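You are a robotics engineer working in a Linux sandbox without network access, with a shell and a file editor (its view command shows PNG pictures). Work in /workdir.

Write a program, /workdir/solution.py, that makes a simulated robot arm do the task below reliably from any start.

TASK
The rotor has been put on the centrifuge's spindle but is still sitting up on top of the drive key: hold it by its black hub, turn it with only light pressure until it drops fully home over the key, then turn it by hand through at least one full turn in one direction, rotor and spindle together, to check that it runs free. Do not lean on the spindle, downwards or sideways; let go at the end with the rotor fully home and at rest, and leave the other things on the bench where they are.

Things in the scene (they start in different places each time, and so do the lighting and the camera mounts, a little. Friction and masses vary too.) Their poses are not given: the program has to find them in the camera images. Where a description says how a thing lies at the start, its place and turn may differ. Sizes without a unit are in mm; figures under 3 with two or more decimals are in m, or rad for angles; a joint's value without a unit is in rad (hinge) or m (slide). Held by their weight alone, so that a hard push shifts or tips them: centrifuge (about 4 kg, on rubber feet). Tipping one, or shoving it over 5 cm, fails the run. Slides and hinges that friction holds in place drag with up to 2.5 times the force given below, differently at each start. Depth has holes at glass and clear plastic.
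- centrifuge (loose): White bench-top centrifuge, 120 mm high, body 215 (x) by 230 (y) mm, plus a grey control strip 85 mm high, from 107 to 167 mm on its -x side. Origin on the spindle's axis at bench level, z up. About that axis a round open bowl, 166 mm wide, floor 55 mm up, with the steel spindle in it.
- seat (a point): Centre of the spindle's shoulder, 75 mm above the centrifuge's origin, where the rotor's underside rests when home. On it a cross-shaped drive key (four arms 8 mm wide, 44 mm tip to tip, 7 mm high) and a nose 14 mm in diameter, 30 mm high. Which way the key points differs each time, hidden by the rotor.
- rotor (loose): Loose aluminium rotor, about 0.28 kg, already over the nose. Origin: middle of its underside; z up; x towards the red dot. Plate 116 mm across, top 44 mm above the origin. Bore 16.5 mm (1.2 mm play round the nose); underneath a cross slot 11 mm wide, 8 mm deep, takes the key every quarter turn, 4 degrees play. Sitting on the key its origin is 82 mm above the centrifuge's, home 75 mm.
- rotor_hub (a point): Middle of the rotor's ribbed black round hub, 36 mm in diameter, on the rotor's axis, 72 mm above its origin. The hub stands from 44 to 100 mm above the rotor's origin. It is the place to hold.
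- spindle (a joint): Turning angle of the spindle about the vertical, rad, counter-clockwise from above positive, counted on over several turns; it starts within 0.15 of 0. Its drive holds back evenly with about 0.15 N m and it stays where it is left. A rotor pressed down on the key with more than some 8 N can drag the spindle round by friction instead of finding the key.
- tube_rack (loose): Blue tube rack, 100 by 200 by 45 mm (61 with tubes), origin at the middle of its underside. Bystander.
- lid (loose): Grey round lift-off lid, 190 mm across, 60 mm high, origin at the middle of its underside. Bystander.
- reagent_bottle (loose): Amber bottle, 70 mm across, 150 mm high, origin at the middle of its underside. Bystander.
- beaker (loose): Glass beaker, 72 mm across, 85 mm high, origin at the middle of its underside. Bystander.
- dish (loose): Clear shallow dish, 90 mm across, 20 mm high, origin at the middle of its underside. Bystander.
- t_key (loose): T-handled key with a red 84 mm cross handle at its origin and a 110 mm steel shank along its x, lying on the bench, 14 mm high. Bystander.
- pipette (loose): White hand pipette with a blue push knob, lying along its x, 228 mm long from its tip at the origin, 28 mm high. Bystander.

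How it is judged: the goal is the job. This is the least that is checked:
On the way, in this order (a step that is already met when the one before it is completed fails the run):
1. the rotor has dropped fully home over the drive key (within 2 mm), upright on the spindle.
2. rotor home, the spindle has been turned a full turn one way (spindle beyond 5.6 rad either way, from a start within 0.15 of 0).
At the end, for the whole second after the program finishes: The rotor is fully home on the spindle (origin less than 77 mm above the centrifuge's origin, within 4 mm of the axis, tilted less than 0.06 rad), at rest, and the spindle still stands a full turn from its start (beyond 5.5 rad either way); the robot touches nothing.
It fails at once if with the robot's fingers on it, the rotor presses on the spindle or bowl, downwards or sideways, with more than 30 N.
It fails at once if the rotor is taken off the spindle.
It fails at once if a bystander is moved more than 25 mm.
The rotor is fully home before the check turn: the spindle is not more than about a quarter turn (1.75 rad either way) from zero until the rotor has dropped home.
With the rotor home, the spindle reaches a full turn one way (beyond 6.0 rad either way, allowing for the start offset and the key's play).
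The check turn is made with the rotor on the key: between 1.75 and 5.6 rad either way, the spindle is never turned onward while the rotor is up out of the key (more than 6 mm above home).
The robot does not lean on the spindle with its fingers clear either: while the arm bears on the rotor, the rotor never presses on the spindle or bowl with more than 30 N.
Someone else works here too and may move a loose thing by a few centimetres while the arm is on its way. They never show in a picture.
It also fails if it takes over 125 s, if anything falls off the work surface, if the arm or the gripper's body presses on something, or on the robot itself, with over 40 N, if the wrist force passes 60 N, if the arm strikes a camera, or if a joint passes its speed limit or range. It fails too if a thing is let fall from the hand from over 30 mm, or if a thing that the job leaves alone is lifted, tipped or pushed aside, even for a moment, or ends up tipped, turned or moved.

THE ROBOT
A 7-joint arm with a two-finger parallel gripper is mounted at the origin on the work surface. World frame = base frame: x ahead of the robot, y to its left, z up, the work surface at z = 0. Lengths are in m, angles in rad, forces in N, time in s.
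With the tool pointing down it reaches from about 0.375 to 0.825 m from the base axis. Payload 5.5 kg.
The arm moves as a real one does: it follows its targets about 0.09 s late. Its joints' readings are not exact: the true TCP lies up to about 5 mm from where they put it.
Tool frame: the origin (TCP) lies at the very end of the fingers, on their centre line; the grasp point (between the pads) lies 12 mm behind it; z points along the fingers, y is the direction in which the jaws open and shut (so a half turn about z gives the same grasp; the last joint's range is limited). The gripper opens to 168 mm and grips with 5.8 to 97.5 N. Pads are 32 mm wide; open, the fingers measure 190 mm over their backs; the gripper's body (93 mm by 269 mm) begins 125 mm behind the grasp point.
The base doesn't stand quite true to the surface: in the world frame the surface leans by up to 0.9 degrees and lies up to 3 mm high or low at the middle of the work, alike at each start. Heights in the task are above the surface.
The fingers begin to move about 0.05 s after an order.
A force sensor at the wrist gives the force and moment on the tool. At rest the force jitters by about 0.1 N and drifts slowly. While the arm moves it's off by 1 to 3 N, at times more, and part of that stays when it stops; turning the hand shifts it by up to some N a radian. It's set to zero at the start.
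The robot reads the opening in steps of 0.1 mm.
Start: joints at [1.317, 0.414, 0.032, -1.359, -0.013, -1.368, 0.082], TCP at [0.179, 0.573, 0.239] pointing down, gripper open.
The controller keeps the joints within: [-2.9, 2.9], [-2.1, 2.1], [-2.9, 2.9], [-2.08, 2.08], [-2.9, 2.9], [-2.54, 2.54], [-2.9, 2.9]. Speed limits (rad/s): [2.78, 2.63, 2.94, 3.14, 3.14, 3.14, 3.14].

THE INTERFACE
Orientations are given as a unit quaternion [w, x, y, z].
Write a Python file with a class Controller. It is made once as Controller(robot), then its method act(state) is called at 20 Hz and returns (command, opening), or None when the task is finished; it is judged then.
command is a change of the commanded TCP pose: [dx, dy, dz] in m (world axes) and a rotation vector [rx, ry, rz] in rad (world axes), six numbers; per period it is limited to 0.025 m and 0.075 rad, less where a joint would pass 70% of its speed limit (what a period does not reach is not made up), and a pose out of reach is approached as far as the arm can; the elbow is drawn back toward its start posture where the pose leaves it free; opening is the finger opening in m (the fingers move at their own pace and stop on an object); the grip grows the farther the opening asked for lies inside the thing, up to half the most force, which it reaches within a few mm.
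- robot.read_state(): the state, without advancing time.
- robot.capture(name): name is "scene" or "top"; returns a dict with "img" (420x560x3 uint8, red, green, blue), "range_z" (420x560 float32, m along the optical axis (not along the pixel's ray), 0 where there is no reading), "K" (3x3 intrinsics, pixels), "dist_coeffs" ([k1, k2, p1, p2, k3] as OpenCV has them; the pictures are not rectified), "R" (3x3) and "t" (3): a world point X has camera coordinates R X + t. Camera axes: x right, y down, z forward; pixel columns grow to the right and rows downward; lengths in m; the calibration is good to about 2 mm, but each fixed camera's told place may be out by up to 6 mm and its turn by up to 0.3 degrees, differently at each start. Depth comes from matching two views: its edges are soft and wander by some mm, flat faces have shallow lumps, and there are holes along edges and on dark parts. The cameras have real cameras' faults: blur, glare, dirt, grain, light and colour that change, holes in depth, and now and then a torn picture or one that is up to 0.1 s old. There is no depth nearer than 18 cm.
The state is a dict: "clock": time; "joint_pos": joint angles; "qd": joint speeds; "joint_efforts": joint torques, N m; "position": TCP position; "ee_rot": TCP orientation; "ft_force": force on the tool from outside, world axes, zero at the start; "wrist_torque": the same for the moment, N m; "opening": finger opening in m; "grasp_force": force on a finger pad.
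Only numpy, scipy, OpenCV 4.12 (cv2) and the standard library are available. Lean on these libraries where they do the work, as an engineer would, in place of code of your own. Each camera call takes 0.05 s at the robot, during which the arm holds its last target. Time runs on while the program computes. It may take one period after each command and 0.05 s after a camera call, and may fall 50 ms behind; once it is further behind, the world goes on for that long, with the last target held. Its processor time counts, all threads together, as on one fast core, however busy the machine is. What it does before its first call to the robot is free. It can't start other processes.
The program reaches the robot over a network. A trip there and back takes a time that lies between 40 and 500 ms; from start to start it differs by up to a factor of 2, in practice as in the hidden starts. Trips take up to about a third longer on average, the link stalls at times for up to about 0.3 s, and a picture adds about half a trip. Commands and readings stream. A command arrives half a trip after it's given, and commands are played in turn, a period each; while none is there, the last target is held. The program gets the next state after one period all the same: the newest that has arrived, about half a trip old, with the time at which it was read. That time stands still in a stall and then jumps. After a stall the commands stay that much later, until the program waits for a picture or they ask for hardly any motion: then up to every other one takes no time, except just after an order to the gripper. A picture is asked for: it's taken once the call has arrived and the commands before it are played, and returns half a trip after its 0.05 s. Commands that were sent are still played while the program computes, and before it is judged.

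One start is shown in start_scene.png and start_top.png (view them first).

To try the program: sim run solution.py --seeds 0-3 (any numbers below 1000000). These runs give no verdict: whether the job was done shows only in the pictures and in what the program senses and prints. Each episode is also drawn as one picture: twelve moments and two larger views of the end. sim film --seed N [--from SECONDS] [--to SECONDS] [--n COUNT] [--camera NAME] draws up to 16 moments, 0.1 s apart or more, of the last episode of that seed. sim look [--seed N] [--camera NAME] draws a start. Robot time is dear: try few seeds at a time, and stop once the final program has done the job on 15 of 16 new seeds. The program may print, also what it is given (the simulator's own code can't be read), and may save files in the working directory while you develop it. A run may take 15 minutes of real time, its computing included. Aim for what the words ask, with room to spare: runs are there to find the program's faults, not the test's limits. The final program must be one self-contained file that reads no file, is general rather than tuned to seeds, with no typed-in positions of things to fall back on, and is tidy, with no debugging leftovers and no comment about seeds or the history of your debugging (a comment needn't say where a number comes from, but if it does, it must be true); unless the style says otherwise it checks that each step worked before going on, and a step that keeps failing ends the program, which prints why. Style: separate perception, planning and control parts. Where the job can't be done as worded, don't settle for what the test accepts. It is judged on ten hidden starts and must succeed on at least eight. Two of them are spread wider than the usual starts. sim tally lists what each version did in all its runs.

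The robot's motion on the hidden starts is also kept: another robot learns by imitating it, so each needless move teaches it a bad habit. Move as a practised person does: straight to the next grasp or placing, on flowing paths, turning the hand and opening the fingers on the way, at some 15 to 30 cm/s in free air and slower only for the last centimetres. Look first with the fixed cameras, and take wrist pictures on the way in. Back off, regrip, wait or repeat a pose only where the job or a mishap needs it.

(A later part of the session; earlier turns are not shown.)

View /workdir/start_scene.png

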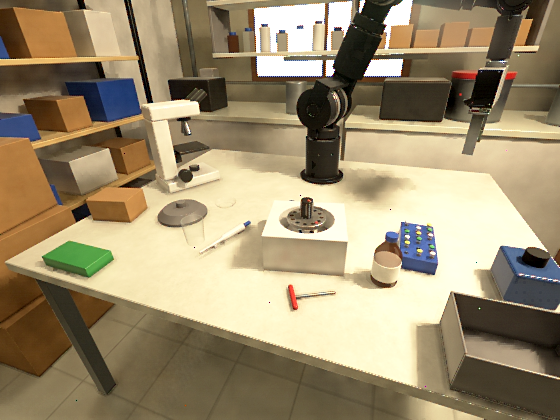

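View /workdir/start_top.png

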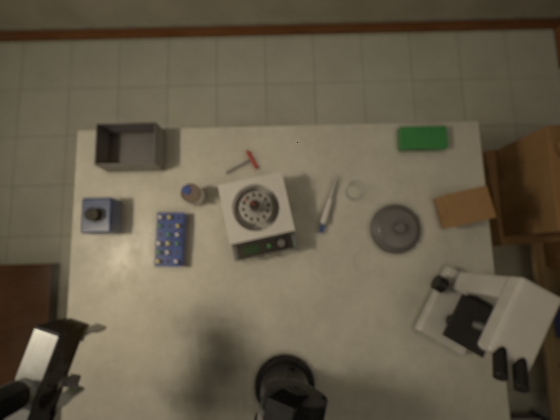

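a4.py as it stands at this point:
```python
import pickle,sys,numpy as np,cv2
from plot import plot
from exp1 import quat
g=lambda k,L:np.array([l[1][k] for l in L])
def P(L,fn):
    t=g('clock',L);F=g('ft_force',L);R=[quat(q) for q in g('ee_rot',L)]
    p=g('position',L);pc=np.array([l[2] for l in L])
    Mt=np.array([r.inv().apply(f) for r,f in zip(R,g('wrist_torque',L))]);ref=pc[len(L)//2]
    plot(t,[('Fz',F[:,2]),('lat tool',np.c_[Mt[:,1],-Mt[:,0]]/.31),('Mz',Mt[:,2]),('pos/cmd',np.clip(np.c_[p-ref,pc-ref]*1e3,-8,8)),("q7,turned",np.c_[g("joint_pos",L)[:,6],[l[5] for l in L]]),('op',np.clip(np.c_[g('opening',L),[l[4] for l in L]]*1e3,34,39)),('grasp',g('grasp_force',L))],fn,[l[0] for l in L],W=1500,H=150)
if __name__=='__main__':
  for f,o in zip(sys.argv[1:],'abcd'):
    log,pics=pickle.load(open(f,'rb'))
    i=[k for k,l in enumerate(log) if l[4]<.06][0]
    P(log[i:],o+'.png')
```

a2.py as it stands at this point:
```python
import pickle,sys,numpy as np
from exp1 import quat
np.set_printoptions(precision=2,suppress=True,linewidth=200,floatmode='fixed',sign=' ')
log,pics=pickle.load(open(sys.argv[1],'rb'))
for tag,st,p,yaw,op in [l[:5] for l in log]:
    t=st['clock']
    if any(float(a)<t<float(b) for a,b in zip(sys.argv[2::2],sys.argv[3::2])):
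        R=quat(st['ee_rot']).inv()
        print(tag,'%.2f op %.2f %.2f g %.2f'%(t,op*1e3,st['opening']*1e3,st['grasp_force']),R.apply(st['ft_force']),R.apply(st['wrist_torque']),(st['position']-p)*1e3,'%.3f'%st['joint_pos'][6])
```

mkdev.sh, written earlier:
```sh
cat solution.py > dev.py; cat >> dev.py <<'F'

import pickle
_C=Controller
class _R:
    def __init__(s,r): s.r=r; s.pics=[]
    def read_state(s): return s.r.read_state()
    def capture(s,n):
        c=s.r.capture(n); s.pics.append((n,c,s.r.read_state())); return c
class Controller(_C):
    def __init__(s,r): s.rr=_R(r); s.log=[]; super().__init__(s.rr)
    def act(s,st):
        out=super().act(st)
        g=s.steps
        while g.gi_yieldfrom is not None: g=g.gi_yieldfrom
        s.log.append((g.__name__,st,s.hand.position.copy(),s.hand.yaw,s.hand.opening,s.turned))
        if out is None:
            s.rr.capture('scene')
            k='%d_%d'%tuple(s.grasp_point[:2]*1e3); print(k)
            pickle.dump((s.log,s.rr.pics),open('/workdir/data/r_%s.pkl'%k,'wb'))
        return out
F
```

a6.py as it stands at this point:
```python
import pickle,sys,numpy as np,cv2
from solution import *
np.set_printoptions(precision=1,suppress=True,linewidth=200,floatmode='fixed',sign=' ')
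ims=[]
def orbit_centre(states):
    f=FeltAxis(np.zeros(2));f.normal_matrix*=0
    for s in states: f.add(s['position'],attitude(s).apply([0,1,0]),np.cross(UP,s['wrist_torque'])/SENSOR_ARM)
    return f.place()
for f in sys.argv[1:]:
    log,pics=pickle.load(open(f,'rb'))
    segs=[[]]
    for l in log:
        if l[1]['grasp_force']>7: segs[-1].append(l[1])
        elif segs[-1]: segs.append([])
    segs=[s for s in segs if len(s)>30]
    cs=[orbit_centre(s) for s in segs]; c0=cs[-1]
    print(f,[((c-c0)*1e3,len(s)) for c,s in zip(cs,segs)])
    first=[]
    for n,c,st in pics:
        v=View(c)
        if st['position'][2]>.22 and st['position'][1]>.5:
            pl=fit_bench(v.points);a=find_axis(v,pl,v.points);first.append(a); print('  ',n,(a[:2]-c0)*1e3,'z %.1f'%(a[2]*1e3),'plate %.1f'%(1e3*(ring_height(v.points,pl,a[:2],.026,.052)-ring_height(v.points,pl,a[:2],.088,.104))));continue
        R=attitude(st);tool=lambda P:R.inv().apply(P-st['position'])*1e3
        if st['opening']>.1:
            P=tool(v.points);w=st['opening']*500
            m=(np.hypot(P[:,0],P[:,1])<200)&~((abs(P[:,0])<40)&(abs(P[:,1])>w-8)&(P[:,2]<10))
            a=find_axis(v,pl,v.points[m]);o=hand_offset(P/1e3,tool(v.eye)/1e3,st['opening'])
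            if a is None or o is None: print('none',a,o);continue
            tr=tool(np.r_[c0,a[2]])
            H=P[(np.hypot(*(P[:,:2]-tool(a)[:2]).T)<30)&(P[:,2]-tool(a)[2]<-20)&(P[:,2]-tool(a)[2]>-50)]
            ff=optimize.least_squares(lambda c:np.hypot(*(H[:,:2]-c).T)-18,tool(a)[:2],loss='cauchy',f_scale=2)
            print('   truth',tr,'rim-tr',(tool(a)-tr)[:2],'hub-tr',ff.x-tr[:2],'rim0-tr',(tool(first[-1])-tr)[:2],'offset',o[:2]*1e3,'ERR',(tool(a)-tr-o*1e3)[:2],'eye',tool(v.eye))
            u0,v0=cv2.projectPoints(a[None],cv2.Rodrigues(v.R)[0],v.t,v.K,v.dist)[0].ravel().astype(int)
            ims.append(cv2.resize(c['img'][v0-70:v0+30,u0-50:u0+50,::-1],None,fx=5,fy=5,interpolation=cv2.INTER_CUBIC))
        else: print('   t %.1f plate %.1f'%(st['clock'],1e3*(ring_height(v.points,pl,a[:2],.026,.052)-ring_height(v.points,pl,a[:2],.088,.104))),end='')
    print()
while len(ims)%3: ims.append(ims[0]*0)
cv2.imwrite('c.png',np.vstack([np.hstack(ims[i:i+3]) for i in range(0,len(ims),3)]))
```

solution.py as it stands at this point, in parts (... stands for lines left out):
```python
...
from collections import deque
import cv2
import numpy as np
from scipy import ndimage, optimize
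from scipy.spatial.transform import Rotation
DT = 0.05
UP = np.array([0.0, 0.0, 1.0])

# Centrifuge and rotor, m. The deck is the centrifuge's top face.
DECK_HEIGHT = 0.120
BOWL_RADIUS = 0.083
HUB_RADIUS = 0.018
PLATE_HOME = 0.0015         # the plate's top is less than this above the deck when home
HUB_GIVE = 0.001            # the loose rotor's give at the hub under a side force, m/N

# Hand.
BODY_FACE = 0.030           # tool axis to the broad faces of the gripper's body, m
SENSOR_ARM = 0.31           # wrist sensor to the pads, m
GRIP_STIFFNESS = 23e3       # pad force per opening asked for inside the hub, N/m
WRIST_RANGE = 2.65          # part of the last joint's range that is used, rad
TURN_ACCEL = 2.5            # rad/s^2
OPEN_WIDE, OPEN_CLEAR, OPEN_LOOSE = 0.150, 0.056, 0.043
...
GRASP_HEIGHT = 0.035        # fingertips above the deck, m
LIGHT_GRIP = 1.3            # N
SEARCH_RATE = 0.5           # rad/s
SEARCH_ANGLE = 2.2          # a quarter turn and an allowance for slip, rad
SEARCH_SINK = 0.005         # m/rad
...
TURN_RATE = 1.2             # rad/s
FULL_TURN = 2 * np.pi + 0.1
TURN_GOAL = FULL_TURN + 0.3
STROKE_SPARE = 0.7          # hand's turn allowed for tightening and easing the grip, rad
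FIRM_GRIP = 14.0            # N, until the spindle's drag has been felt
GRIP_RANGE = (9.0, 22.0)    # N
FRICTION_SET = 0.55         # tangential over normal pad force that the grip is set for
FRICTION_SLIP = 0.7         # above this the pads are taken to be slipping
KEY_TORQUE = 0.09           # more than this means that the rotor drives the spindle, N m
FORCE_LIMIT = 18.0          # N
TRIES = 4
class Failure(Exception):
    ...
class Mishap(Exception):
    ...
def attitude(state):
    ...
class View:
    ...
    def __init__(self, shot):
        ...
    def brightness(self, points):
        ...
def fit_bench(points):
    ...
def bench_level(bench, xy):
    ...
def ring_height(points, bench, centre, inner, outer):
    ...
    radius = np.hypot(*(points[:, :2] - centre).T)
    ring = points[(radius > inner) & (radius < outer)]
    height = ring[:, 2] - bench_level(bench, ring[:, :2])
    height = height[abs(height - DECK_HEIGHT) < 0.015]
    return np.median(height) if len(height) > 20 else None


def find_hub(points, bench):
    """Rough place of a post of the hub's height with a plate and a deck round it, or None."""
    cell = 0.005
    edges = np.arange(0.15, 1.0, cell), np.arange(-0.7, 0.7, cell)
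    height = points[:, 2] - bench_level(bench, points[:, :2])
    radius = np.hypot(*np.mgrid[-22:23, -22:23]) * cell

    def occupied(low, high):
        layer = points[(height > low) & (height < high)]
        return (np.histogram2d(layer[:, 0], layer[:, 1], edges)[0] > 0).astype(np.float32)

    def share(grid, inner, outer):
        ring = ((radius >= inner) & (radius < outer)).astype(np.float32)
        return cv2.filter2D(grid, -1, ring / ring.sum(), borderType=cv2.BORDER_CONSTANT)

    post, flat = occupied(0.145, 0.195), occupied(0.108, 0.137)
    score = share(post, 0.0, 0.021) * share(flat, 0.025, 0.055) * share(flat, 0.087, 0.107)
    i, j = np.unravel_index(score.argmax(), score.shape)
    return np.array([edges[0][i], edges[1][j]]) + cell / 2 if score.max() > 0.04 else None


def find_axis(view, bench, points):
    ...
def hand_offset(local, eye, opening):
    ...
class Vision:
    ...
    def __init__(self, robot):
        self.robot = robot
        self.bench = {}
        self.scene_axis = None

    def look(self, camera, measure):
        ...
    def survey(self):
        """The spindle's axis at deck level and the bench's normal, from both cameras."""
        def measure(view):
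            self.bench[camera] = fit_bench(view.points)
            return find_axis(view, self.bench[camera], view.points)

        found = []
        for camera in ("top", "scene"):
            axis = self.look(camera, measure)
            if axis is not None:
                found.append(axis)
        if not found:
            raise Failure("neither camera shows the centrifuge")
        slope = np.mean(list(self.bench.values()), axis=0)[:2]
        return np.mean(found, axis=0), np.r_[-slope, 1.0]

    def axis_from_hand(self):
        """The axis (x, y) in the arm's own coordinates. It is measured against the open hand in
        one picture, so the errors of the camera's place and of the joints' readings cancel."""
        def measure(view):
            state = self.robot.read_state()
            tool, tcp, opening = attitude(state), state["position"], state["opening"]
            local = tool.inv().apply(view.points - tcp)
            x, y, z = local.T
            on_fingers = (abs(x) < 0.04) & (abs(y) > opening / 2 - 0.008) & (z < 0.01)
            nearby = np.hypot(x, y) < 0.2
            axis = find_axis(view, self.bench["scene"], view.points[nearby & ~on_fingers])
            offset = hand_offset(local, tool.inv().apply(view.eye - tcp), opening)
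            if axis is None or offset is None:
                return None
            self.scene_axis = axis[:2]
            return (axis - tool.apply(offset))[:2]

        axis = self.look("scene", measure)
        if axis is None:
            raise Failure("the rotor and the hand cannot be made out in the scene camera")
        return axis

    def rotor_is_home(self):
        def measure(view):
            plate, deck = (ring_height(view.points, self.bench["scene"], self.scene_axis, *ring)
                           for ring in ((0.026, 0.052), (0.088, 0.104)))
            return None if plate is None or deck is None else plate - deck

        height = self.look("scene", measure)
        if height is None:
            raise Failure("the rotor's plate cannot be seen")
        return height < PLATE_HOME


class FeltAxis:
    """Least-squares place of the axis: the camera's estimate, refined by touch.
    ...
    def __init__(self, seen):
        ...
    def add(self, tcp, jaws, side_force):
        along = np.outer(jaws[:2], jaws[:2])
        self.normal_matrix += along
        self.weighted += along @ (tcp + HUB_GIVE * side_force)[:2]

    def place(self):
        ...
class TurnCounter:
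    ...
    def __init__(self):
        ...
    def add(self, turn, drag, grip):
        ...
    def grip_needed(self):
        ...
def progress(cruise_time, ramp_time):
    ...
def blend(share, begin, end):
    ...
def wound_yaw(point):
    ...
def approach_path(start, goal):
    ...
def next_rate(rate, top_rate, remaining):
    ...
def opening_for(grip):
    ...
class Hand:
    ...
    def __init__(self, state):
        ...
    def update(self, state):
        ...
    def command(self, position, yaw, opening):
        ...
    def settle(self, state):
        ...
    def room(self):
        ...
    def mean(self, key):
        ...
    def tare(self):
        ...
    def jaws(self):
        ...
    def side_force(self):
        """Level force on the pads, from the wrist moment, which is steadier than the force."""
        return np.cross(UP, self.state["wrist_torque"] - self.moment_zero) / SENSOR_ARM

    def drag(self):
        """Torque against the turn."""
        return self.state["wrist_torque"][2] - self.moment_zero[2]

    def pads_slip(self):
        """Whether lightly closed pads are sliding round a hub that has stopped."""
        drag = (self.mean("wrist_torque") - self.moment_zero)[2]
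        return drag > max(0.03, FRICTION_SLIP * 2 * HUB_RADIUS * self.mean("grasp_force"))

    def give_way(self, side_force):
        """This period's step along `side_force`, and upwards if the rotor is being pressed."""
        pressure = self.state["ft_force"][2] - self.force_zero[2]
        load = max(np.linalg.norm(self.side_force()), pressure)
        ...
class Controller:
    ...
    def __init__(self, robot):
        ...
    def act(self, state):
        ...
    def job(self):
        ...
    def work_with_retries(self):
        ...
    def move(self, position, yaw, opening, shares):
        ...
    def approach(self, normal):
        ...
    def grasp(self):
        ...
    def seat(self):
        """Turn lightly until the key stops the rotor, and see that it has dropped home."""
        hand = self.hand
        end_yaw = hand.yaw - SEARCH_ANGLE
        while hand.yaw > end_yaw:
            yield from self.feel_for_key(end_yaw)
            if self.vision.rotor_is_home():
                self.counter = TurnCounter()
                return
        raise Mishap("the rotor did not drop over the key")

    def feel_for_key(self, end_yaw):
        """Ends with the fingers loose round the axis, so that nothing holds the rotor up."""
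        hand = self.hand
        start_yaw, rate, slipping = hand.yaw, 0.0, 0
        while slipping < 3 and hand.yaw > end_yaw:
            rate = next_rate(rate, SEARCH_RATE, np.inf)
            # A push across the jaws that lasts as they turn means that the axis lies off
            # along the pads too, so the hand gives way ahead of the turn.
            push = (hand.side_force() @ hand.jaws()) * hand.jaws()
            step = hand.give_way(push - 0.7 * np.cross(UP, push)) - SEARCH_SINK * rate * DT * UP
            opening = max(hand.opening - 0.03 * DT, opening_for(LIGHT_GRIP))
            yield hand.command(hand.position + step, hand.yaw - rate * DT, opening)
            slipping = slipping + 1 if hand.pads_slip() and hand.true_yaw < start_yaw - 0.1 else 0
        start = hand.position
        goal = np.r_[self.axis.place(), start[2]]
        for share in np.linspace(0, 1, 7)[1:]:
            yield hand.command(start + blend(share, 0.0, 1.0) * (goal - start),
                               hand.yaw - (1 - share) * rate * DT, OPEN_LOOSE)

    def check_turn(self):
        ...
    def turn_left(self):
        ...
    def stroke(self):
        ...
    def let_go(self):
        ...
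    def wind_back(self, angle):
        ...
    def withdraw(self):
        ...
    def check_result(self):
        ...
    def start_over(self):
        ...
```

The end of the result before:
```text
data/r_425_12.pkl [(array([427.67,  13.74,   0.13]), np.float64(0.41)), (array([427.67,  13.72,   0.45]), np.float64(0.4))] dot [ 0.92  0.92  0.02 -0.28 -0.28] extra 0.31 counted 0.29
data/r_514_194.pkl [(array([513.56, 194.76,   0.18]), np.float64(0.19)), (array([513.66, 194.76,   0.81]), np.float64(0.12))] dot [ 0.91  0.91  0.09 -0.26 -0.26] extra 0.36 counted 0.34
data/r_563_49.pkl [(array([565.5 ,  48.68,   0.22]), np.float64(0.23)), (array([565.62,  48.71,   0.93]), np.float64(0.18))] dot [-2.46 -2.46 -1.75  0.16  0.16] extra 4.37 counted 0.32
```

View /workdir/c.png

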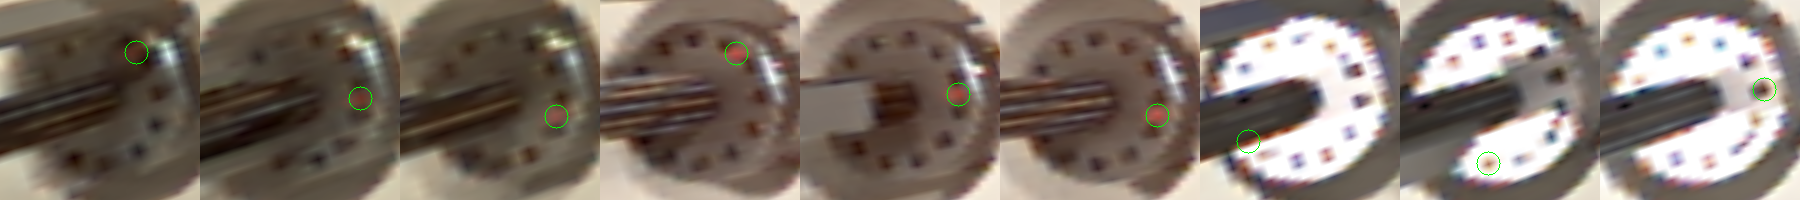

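```bash
cd /workdir; python3 - <<'E'
s=open('solution.py').read()
def rep(a,b):
    global s
    assert s.count(a)==1,a
    s=s.replace(a,b)
rep('''PLATE_HOME = 0.0015         # the plate's top is less than this above the deck when home
HUB_GIVE = 0.001            # the loose rotor's give at the hub under a side force, m/N
''','''BORE_PLAY = 0.0012
DROP_SEEN = 0.0037          # least fall of the plate in the depth picture that counts as home
''')
rep('''        self.weighted += along @ (tcp + HUB_GIVE * side_force)[:2]''','''        play_taken_up = BORE_PLAY * np.tanh(side_force @ jaws / 1.5)
        self.weighted += along @ (tcp + play_taken_up * jaws)[:2]''')
rep('''def find_hub(''','''def plate_height(points, bench, centre):
    """Height of the rotor's plate above the deck, or None if either is hidden."""
    plate = ring_height(points, bench, centre, 0.026, 0.052)
    deck = ring_height(points, bench, centre, 0.088, 0.104)
    return None if plate is None or deck is None else plate - deck


def find_hub(''')
rep('''        self.scene_axis = None
''','''        self.scene_axis = None
        self.plate_up = None
''')
rep('''            self.scene_axis = axis[:2]
            return (axis - tool.apply(offset))[:2]''','''            self.scene_axis = axis[:2]
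            if self.plate_up is None:
                self.plate_up = plate_height(view.points, self.bench["scene"], self.scene_axis)
            return None if self.plate_up is None else (axis - tool.apply(offset))[:2]''')
rep('''        def measure(view):
            plate, deck = (ring_height(view.points, self.bench["scene"], self.scene_axis, *ring)
                           for ring in ((0.026, 0.052), (0.088, 0.104)))
            return None if plate is None or deck is None else plate - deck

        height = self.look("scene", measure)
''','''        height = self.look(
            "scene", lambda view: plate_height(view.points, self.bench["scene"], self.scene_axis))
''')
rep("return height < PLATE_HOME","return self.plate_up - height > DROP_SEEN")
rep('''    def pads_slip(self):
        """Whether lightly closed pads are sliding round a hub that has stopped."""
        drag = (self.mean("wrist_torque") - self.moment_zero)[2]
        return drag > max(0.03, FRICTION_SLIP * 2 * HUB_RADIUS * self.mean("grasp_force"))''','''    def feels_key(self):
        """Whether the lightly held rotor has stopped, so that the pads slip, or is driving."""
        drag = (self.mean("wrist_torque") - self.moment_zero)[2]
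        slip_torque = FRICTION_SLIP * 2 * HUB_RADIUS * self.mean("grasp_force")
        return drag > np.clip(slip_torque, 0.03, KEY_TORQUE)''')
rep("start_yaw, rate, slipping = hand.yaw, 0.0, 0\n        while slipping < 3","start_yaw, rate, grip, felt = hand.yaw, 0.0, LIGHT_GRIP, 0\n        while felt < 3")
rep("            opening = max(hand.opening - 0.03 * DT, opening_for(LIGHT_GRIP))\n","""            shortfall = max(LIGHT_GRIP - hand.state["grasp_force"], -2.0)
            grip = np.clip(grip + shortfall * DT, -4.0, 2 * LIGHT_GRIP)
            opening = max(hand.opening - 0.03 * DT, opening_for(grip))
""")
rep("slipping = slipping + 1 if hand.pads_slip() and","felt = felt + 1 if hand.feels_key() and")
open('solution.py','w').write(s)
a=open('a6.py').read()
a=a.replace("cs=[orbit_centre(s) for s in segs]; c0=cs[-1]","cs=[orbit_centre(s) for s in segs]; c0=orbit_centre(sum(segs,[]))")
open('a6.py','w').write(a)
E
cat > a9.py <<'E'
import pickle,sys,numpy as np,itertools
from solution import *
for f in sys.argv[1:]:
    log,pics=pickle.load(open(f,'rb'));print(f,'q7 %.2f %.2f'%(min(l[1]['joint_pos'][6] for l in log),max(l[1]['joint_pos'][6] for l in log)),'q4 %.2f'%min(l[1]['joint_pos'][3] for l in log),'pics',len(pics)-1)
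    for tag,g in itertools.groupby(log,lambda l:l[0]):
        g=list(g);S=[l[1] for l in g]
        if tag in('grasp','feel_for_key','stroke'):
            S=S+[l[1] for l in log if S[-1]['clock']<l[1]['clock']<S[-1]['clock']+.6]
            M=np.array([s['wrist_torque'] for s in S])
            print('   %-13s t%.1f ang %.2f Fz %.1f lat %.1f Mz %.2f N %.1f/%.1f'%(tag,S[0]['clock'],g[0][3]-g[-1][3],max(s['ft_force'][2] for s in S),np.hypot(M[:,0],M[:,1]).max()/.31,np.percentile(M[:,2],85),np.median([s['grasp_force'] for s in S]),max(s['grasp_force'] for s in S)))
E
mv data/r_* old/; sh mkdev.sh; sim run dev.py --seeds 5-10; python3 a9.py data/r_*; python3 a6.py data/r_*
```

```text
seed 5: ran (25.33 s, 0.17 s of it while the program computed)
  peaks (forces smoothed over 0.04 s; joint_speed as a share of its limit): {'wrist_N': 6.91, 'joint_speed': 0.43}
  printed:
    Done: the rotor is home and was turned 6.59 rad.
    609_50
seed 6: ran (29.51 s, 0.21 s of it while the program computed)
  peaks (forces smoothed over 0.04 s; joint_speed as a share of its limit): {'wrist_N': 9.48, 'joint_speed': 0.43}
  printed:
    Done: the rotor is home and was turned 6.40 rad.
    554_50
seed 7: ran (25.18 s, 0.19 s of it while the program computed)
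  peaks (forces smoothed over 0.04 s; joint_speed as a share of its limit): {'wrist_N': 7.74, 'joint_speed': 0.44}
  printed:
    Done: the rotor is home and was turned 6.55 rad.
    461_25
seed 8: ran (24.45 s, 0.19 s of it while the program computed)
  peaks (forces smoothed over 0.04 s; joint_speed as a share of its limit): {'wrist_N': 14.9, 'joint_speed': 0.49}
  printed:
    Done: the rotor is home and was turned 6.55 rad.
    406_205
seed 9: ran (25.46 s, 0.17 s of it while the program computed)
  peaks (forces smoothed over 0.04 s; joint_speed as a share of its limit): {'wrist_N': 9.94, 'joint_speed': 0.43}
  printed:
    Done: the rotor is home and was turned 6.50 rad.
    465_83
seed 10: ran (25.56 s, 0.11 s of it while the program computed)
  peaks (forces smoothed over 0.04 s; joint_speed as a share of its limit): {'wrist_N': 6.6, 'joint_speed': 0.44}
  printed:
    Done: the rotor is home and was turned 6.55 rad.
    450_100
seed 5 drawn, picture: /workdir/pics/film_20_5.png
seed 6 drawn, picture: /workdir/pics/film_20_6.png
seed 7 drawn, picture: /workdir/pics/film_20_7.png
seed 8 drawn, picture: /workdir/pics/film_20_8.png
seed 9 drawn, picture: /workdir/pics/film_20_9.png
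seed 10 drawn, picture: /workdir/pics/film_20_10.png
6 run
data/r_406_205.pkl q7 -2.56 2.47 q4 -1.89 pics 5
   grasp         t4.0 ang 0.00 Fz 2.5 lat 1.5 Mz 0.02 N 0.0/7.9
   feel_for_key  t7.2 ang 0.99 Fz 4.3 lat 2.6 Mz 0.06 N 3.1/7.9
   stroke        t9.4 ang 4.20 Fz 12.9 lat 9.1 Mz 0.32 N 13.0/15.2
   stroke        t17.2 ang 2.96 Fz 9.3 lat 8.1 Mz 0.32 N 13.4/15.3
data/r_450_100.pkl q7 -2.58 2.46 q4 -1.89 pics 5
   grasp         t4.3 ang 0.00 Fz 0.9 lat 0.5 Mz 0.00 N 0.0/0.7
   feel_for_key  t7.6 ang 1.29 Fz 4.6 lat 2.7 Mz 0.15 N 1.3/6.5
   stroke        t10.5 ang 3.92 Fz 6.3 lat 4.7 Mz 0.22 N 9.4/13.7
   stroke        t18.2 ang 3.49 Fz 4.5 lat 3.7 Mz 0.22 N 9.3/9.6
data/r_461_25.pkl q7 -2.58 2.48 q4 -1.89 pics 5
   grasp         t4.5 ang 0.00 Fz 0.7 lat 0.7 Mz 0.01 N 0.0/0.7
   feel_for_key  t7.3 ang 1.59 Fz 4.3 lat 2.1 Mz 0.03 N 1.2/2.1
   stroke        t10.8 ang 3.63 Fz 7.3 lat 3.3 Mz 0.25 N 11.4/15.3
   stroke        t18.2 ang 3.64 Fz 6.7 lat 4.8 Mz 0.24 N 10.5/11.8
data/r_465_83.pkl q7 -2.58 2.45 q4 -1.86 pics 5
   grasp         t4.4 ang 0.00 Fz 0.9 lat 0.8 Mz -0.00 N 0.0/0.7
   feel_for_key  t7.4 ang 1.37 Fz 3.7 lat 2.2 Mz 0.10 N 1.8/4.4
   stroke        t10.4 ang 3.85 Fz 8.1 lat 7.7 Mz 0.24 N 12.7/16.6
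   stroke        t18.2 ang 3.50 Fz 6.2 lat 4.3 Mz 0.23 N 10.4/11.2
data/r_554_50.pkl q7 -2.57 2.48 q4 -1.72 pics 5
   grasp         t4.4 ang 0.00 Fz 1.1 lat 0.9 Mz 0.02 N 0.0/1.0
   feel_for_key  t7.2 ang 1.77 Fz 4.7 lat 1.5 Mz 0.04 N 1.4/3.3
   stroke        t11.1 ang 3.44 Fz 8.6 lat 6.3 Mz 0.23 N 9.1/13.0
   stroke        t18.9 ang 4.85 Fz 8.7 lat 5.9 Mz 0.23 N 8.4/10.0
   stroke        t24.8 ang 0.79 Fz 5.3 lat 4.8 Mz 0.20 N 0.0/9.9
data/r_609_50.pkl q7 -2.56 2.44 q4 -1.55 pics 5
   grasp         t4.8 ang 0.00 Fz 0.4 lat 0.7 Mz 0.01 N 0.0/0.9
   feel_for_key  t7.8 ang 1.29 Fz 5.9 lat 4.0 Mz 0.19 N 1.6/8.4
   stroke        t10.6 ang 3.90 Fz 5.4 lat 5.6 Mz 0.29 N 12.9/13.7
   stroke        t18.3 ang 3.52 Fz 5.3 lat 4.2 Mz 0.29 N 12.3/14.0
data/r_406_205.pkl [(array([ 0.0, -0.1]), 72), (array([-0.1,  0.1]), 52)]
   top [-0.4 -3.5] z 118.0 plate 6.2
   scene [ 4.3 -1.7] z 114.6 plate 6.6
   truth [  3.0   2.5  38.1] rim-tr [-3.6 -1.7] hub-tr [-1.8 -2.1] rim0-tr [-4.3 -1.6] offset [-3.5  2.3] ERR [-0.0 -4.0] eye [-952.2   86.3 -372.2]
   t 10.1 plate -0.1   t 22.2 plate -0.4   t 23.0 plate -1.2
data/r_450_100.pkl [(array([ 0.1,  0.1]), 64), (array([-0.1, -0.1]), 53)]
   top [-0.0 -6.0] z 116.7 plate 6.9
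   scene [-3.8  2.7] z 116.3 plate 4.5
   truth [-0.7  1.8 36.1] rim-tr [ 4.5  2.3] hub-tr [ 4.4  1.5] rim0-tr [ 4.3  1.6] offset [ 4.5  3.5] ERR [-0.0 -1.2] eye [-802.1  410.2 -396.4]
   t 11.1 plate -1.2   t 23.3 plate -0.7   t 24.0 plate -1.0
data/r_461_25.pkl [(array([ 0.4,  0.2]), 57), (array([-0.4, -0.2]), 56)]
   top [-3.3 -3.9] z 119.8 plate 5.4
   scene [ 0.4  2.8] z 124.0 plate 4.0
   truth [-0.2  0.6 34.9] rim-tr [ 1.5  2.2] hub-tr [ 4.2  2.3] rim0-tr [ 0.8  2.7] offset [ 1.1  3.2] ERR [ 0.4 -1.0] eye [-684.7  572.3 -369.0]
   t 11.3 plate -2.5   t 23.3 plate -2.3   t 23.7 plate -1.0
data/r_465_83.pkl [(array([ 0.0,  0.1]), 66), (array([-0.0, -0.1]), 54)]
   top [ 5.0  0.4] z 118.7 plate 6.9
   scene [-12.0   0.0] z 114.3 plate 7.6
   truth [-2.4  0.4 38.6] rim-tr [11.9 -3.5] hub-tr [12.6 -5.6] rim0-tr [11.4 -3.7] offset [ 9.1 -3.1] ERR [ 2.8 -0.4] eye [-767.9  457.0 -384.0]
   t 11.1 plate 1.2   t 23.4 plate 0.9   t 24.0 plate 1.2
data/r_554_50.pkl [(array([ 0.3,  0.2]), 57), (array([-0.2, -0.2]), 76)]
   top [-5.1 -4.2] z 113.9 plate 6.3
   scene [-1.8 -2.1] z 119.2 plate 5.9
   truth [-0.8  4.0 33.6] rim-tr [ 0.2 -2.2] hub-tr [ 2.2 -4.2] rim0-tr [ 0.9 -2.6] offset [ 1.7 -1.8] ERR [-1.5 -0.4] eye [-632.4  507.6 -405.0]
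   t 11.5 plate -1.5   t 27.7 plate -0.3   t 28.1 plate -1.6
data/r_609_50.pkl [(array([ 0.5,  0.7]), 63), (array([-0.5, -0.7]), 55)]
   top [-3.4  0.7] z 117.5 plate 6.8
   scene [-3.1 -3.0] z 120.4 plate 6.1
   truth [-1.2  3.0 34.6] rim-tr [ 1.0 -3.4] hub-tr [ 2.1 -5.5] rim0-tr [ 1.7 -4.0] offset [ 1.0 -2.4] ERR [ 0.0 -1.0] eye [-581.9  484.9 -398.6]
   t 11.3 plate 0.2   t 23.3 plate -0.8   t 23.8 plate -0.2
```

```bash
cd /workdir; python3 a4.py data/r_554_50.pkl data/r_406_205.pkl; python3 a2.py data/r_554_50.pkl 19.8 22.5 | cut -c1-130
```

View /workdir/a.png

View /workdir/b.png

View /workdir/pics/film_20_8.png

```text
stroke 19.81 op 35.56 36.58 g 0.34 [-0.54 -0.41  0.14] [ 0.19 -0.10 -0.02] [-0.16 -0.34  1.35] -1.961
stroke 19.86 op 35.56 36.04 g 0.31 [-0.98  0.02  0.81] [ 0.18 -0.15 -0.02] [-0.15 -0.35  1.34] -1.918
stroke 19.99 op 35.57 35.78 g 8.56 [-0.31 -0.82 -1.02] [ 0.22 -0.28 -0.22] [-0.03 -0.53  1.41] -1.782
stroke 20.04 op 35.57 35.78 g 8.71 [-0.18 -0.65 -2.00] [ 0.27 -0.28 -0.20] [ 0.02 -0.50  1.42] -1.727
stroke 20.07 op 35.58 35.78 g 8.72 [-0.14 -0.75 -1.24] [ 0.32 -0.29 -0.19] [ 0.06 -0.44  1.41] -1.700
stroke 20.12 op 35.59 35.78 g 8.73 [-1.65 -1.62 -2.01] [ 0.44 -0.33 -0.20] [ 0.13 -0.33  1.41] -1.645
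stroke 20.15 op 35.59 35.78 g 8.73 [-0.69 -1.39 -2.90] [ 0.49 -0.37 -0.19] [ 0.21 -0.26  1.40] -1.608
stroke 20.15 op 35.59 35.78 g 8.73 [-0.69 -1.39 -2.90] [ 0.49 -0.37 -0.19] [ 0.26 -0.19  1.40] -1.608
stroke 20.15 op 35.59 35.78 g 8.73 [-0.69 -1.39 -2.90] [ 0.49 -0.37 -0.19] [ 0.31 -0.11  1.40] -1.608
stroke 20.32 op 35.59 35.78 g 8.75 [-0.79 -3.65 -2.88] [ 0.94 -0.49 -0.20] [ 0.57  0.02  1.40] -1.414
stroke 20.38 op 35.58 35.78 g 8.76 [-1.24 -3.14 -4.01] [ 1.09 -0.57 -0.21] [ 0.78  0.10  1.39] -1.349
stroke 20.43 op 35.58 35.78 g 8.78 [-1.25 -3.58 -5.46] [ 1.23 -0.61 -0.19] [ 1.01  0.21  1.36] -1.294
stroke 20.48 op 35.58 35.78 g 8.79 [-1.96 -4.46 -5.91] [ 1.36 -0.69 -0.19] [ 1.26  0.27  1.33] -1.238
stroke 20.53 op 35.59 35.78 g 8.79 [-2.87 -5.11 -7.02] [ 1.51 -0.73 -0.18] [ 1.54  0.34  1.30] -1.183
stroke 20.57 op 35.60 35.78 g 8.71 [-3.06 -3.64 -8.73] [ 1.58 -0.76 -0.19] [ 1.82  0.41  1.24] -1.146
stroke 20.58 op 35.61 35.78 g 8.67 [-2.60 -4.49 -8.10] [ 1.63 -0.78 -0.19] [ 2.10  0.46  1.20] -1.127
stroke 20.63 op 35.61 35.78 g 8.51 [-2.53 -5.17 -6.30] [ 1.46 -0.73 -0.21] [ 2.39  0.53  1.15] -1.071
stroke 20.70 op 35.61 35.78 g 8.31 [-3.85 -5.07 -7.87] [ 1.60 -0.81 -0.21] [ 2.71  0.56  1.09] -0.997
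stroke 20.75 op 35.61 35.78 g 8.26 [-3.12 -4.31 -6.69] [ 1.33 -0.74 -0.18] [ 3.00  0.60  1.05] -0.942
stroke 20.83 op 35.61 35.78 g 8.26 [-3.81 -4.26 -8.48] [ 1.46 -0.86 -0.19] [ 3.31  0.56  0.98] -0.849
stroke 20.88 op 35.61 35.78 g 8.33 [-3.85 -4.57 -7.95] [ 1.47 -0.90 -0.19] [ 3.61  0.56  0.95] -0.802
stroke 20.93 op 35.61 35.78 g 8.44 [-3.31 -4.42 -7.59] [ 1.40 -0.89 -0.18] [ 3.85  0.54  0.91] -0.747
stroke 20.96 op 35.61 35.78 g 8.49 [-2.34 -4.69 -7.36] [ 1.31 -0.87 -0.19] [ 4.05  0.49  0.87] -0.709
stroke 20.98 op 35.61 35.78 g 8.52 [-2.90 -4.79 -6.80] [ 1.21 -0.85 -0.18] [ 4.24  0.44  0.84] -0.682
stroke 21.03 op 35.61 35.78 g 8.44 [-3.66 -2.54 -4.43] [ 1.02 -0.70 -0.20] [ 4.33  0.39  0.82] -0.626
stroke 21.13 op 35.61 35.78 g 8.02 [-2.01 -1.89 -2.12] [ 0.64 -0.41 -0.20] [ 4.22  0.24  0.84] -0.519
stroke 21.17 op 35.61 35.78 g 7.89 [-1.49 -1.43 -1.14] [ 0.51 -0.30 -0.20] [ 4.21  0.17  0.85] -0.486
stroke 21.22 op 35.61 35.78 g 7.76 [ 0.11 -0.84  1.01] [ 0.26 -0.16 -0.21] [ 4.07  0.15  0.84] -0.435
stroke 21.26 op 35.61 35.78 g 7.72 [ 0.16 -1.55  2.21] [ 0.09 -0.04 -0.19] [ 3.97  0.15  0.86] -0.392
stroke 21.31 op 35.61 35.78 g 7.71 [ 0.73 -0.32  3.37] [ 0.01  0.10 -0.20] [ 3.78  0.10  0.86] -0.341
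stroke 21.38 op 35.60 35.78 g 7.71 [ 1.52 -0.07  3.09] [-0.02  0.18 -0.21] [ 3.57  0.06  0.88] -0.262
stroke 21.43 op 35.59 35.78 g 7.71 [ 1.14 -0.48  4.24] [-0.00  0.21 -0.22] [ 3.40  0.03  0.90] -0.210
stroke 21.48 op 35.59 35.78 g 7.71 [ 2.24 -0.23  3.91] [-0.03  0.31 -0.19] [ 3.23  0.02  0.91] -0.166
stroke 21.52 op 35.58 35.78 g 7.70 [ 1.22 -0.24  3.43] [-0.11  0.31 -0.20] [ 2.84  0.04  0.95] -0.113
stroke 21.58 op 35.58 35.78 g 7.69 [ 0.53  1.33  3.96] [-0.10  0.34 -0.19] [ 2.53  0.08  1.01] -0.048
stroke 21.63 op 35.56 35.78 g 7.70 [ 1.17  0.63  3.81] [-0.01  0.33 -0.24] [ 2.28  0.10  1.06] 0.008
stroke 21.67 op 35.56 35.78 g 7.70 [ 0.67 -0.72  4.32] [ 0.07  0.33 -0.18] [ 2.11  0.11  1.07] 0.045
stroke 21.72 op 35.56 35.78 g 7.71 [ 0.09 -1.08  3.08] [ 0.16  0.29 -0.18] [ 1.95  0.14  1.10] 0.102
stroke 21.77 op 35.56 35.78 g 7.72 [ 1.15 -0.47  3.21] [ 0.20  0.33 -0.21] [ 1.84  0.20  1.12] 0.168
stroke 21.82 op 35.56 35.78 g 7.72 [ 1.75 -1.75  2.91] [ 0.29  0.36 -0.22] [ 1.75  0.24  1.11] 0.224
stroke 21.86 op 35.55 35.78 g 7.74 [ 1.08 -1.43  2.24] [ 0.32  0.33 -0.20] [ 1.69  0.24  1.11] 0.262
stroke 21.90 op 35.55 35.78 g 7.78 [ 0.61 -1.86  2.55] [ 0.40  0.30 -0.20] [ 1.67  0.25  1.12] 0.309
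stroke 21.95 op 35.55 35.78 g 7.95 [ 0.72 -3.38  2.71] [ 0.49  0.25 -0.20] [ 1.63  0.24  1.09] 0.365
stroke 22.04 op 35.55 35.78 g 8.27 [ 0.76 -1.31  3.24] [ 0.62  0.14 -0.19] [ 1.66  0.26  1.11] 0.469
stroke 22.08 op 35.55 35.78 g 8.40 [ 0.16 -1.85  3.04] [ 0.66  0.10 -0.20] [ 1.66  0.22  1.11] 0.516
stroke 22.13 op 35.54 35.78 g 8.50 [ 0.38 -1.40  3.10] [ 0.72  0.05 -0.23] [ 1.66  0.17  1.11] 0.572
stroke 22.19 op 35.54 35.78 g 8.80 [-0.39 -1.62  2.40] [ 0.75 -0.00 -0.23] [ 1.69  0.11  1.11] 0.638
stroke 22.24 op 35.54 35.78 g 8.85 [-0.33 -1.86  2.66] [ 0.77 -0.04 -0.20] [ 1.69  0.02  1.11] 0.695
stroke 22.28 op 35.53 35.78 g 8.85 [-0.67 -1.48  3.07] [ 0.79 -0.06 -0.23] [ 1.68 -0.05  1.11] 0.742
stroke 22.33 op 35.53 35.78 g 8.90 [-2.04 -0.85  3.42] [ 0.78 -0.11 -0.20] [ 1.68 -0.13  1.11] 0.798
stroke 22.35 op 35.53 35.78 g 8.91 [-1.18 -0.68  2.99] [ 0.80 -0.09 -0.20] [ 1.65 -0.23  1.13] 0.817
stroke 22.40 op 35.53 35.78 g 9.01 [-0.35 -2.15  4.23] [ 0.78 -0.11 -0.20] [ 1.61 -0.29  1.11] 0.874
stroke 22.45 op 35.53 35.78 g 9.11 [-1.16 -1.92  3.65] [ 0.76 -0.15 -0.23] [ 1.61 -0.38  1.11] 0.931
```

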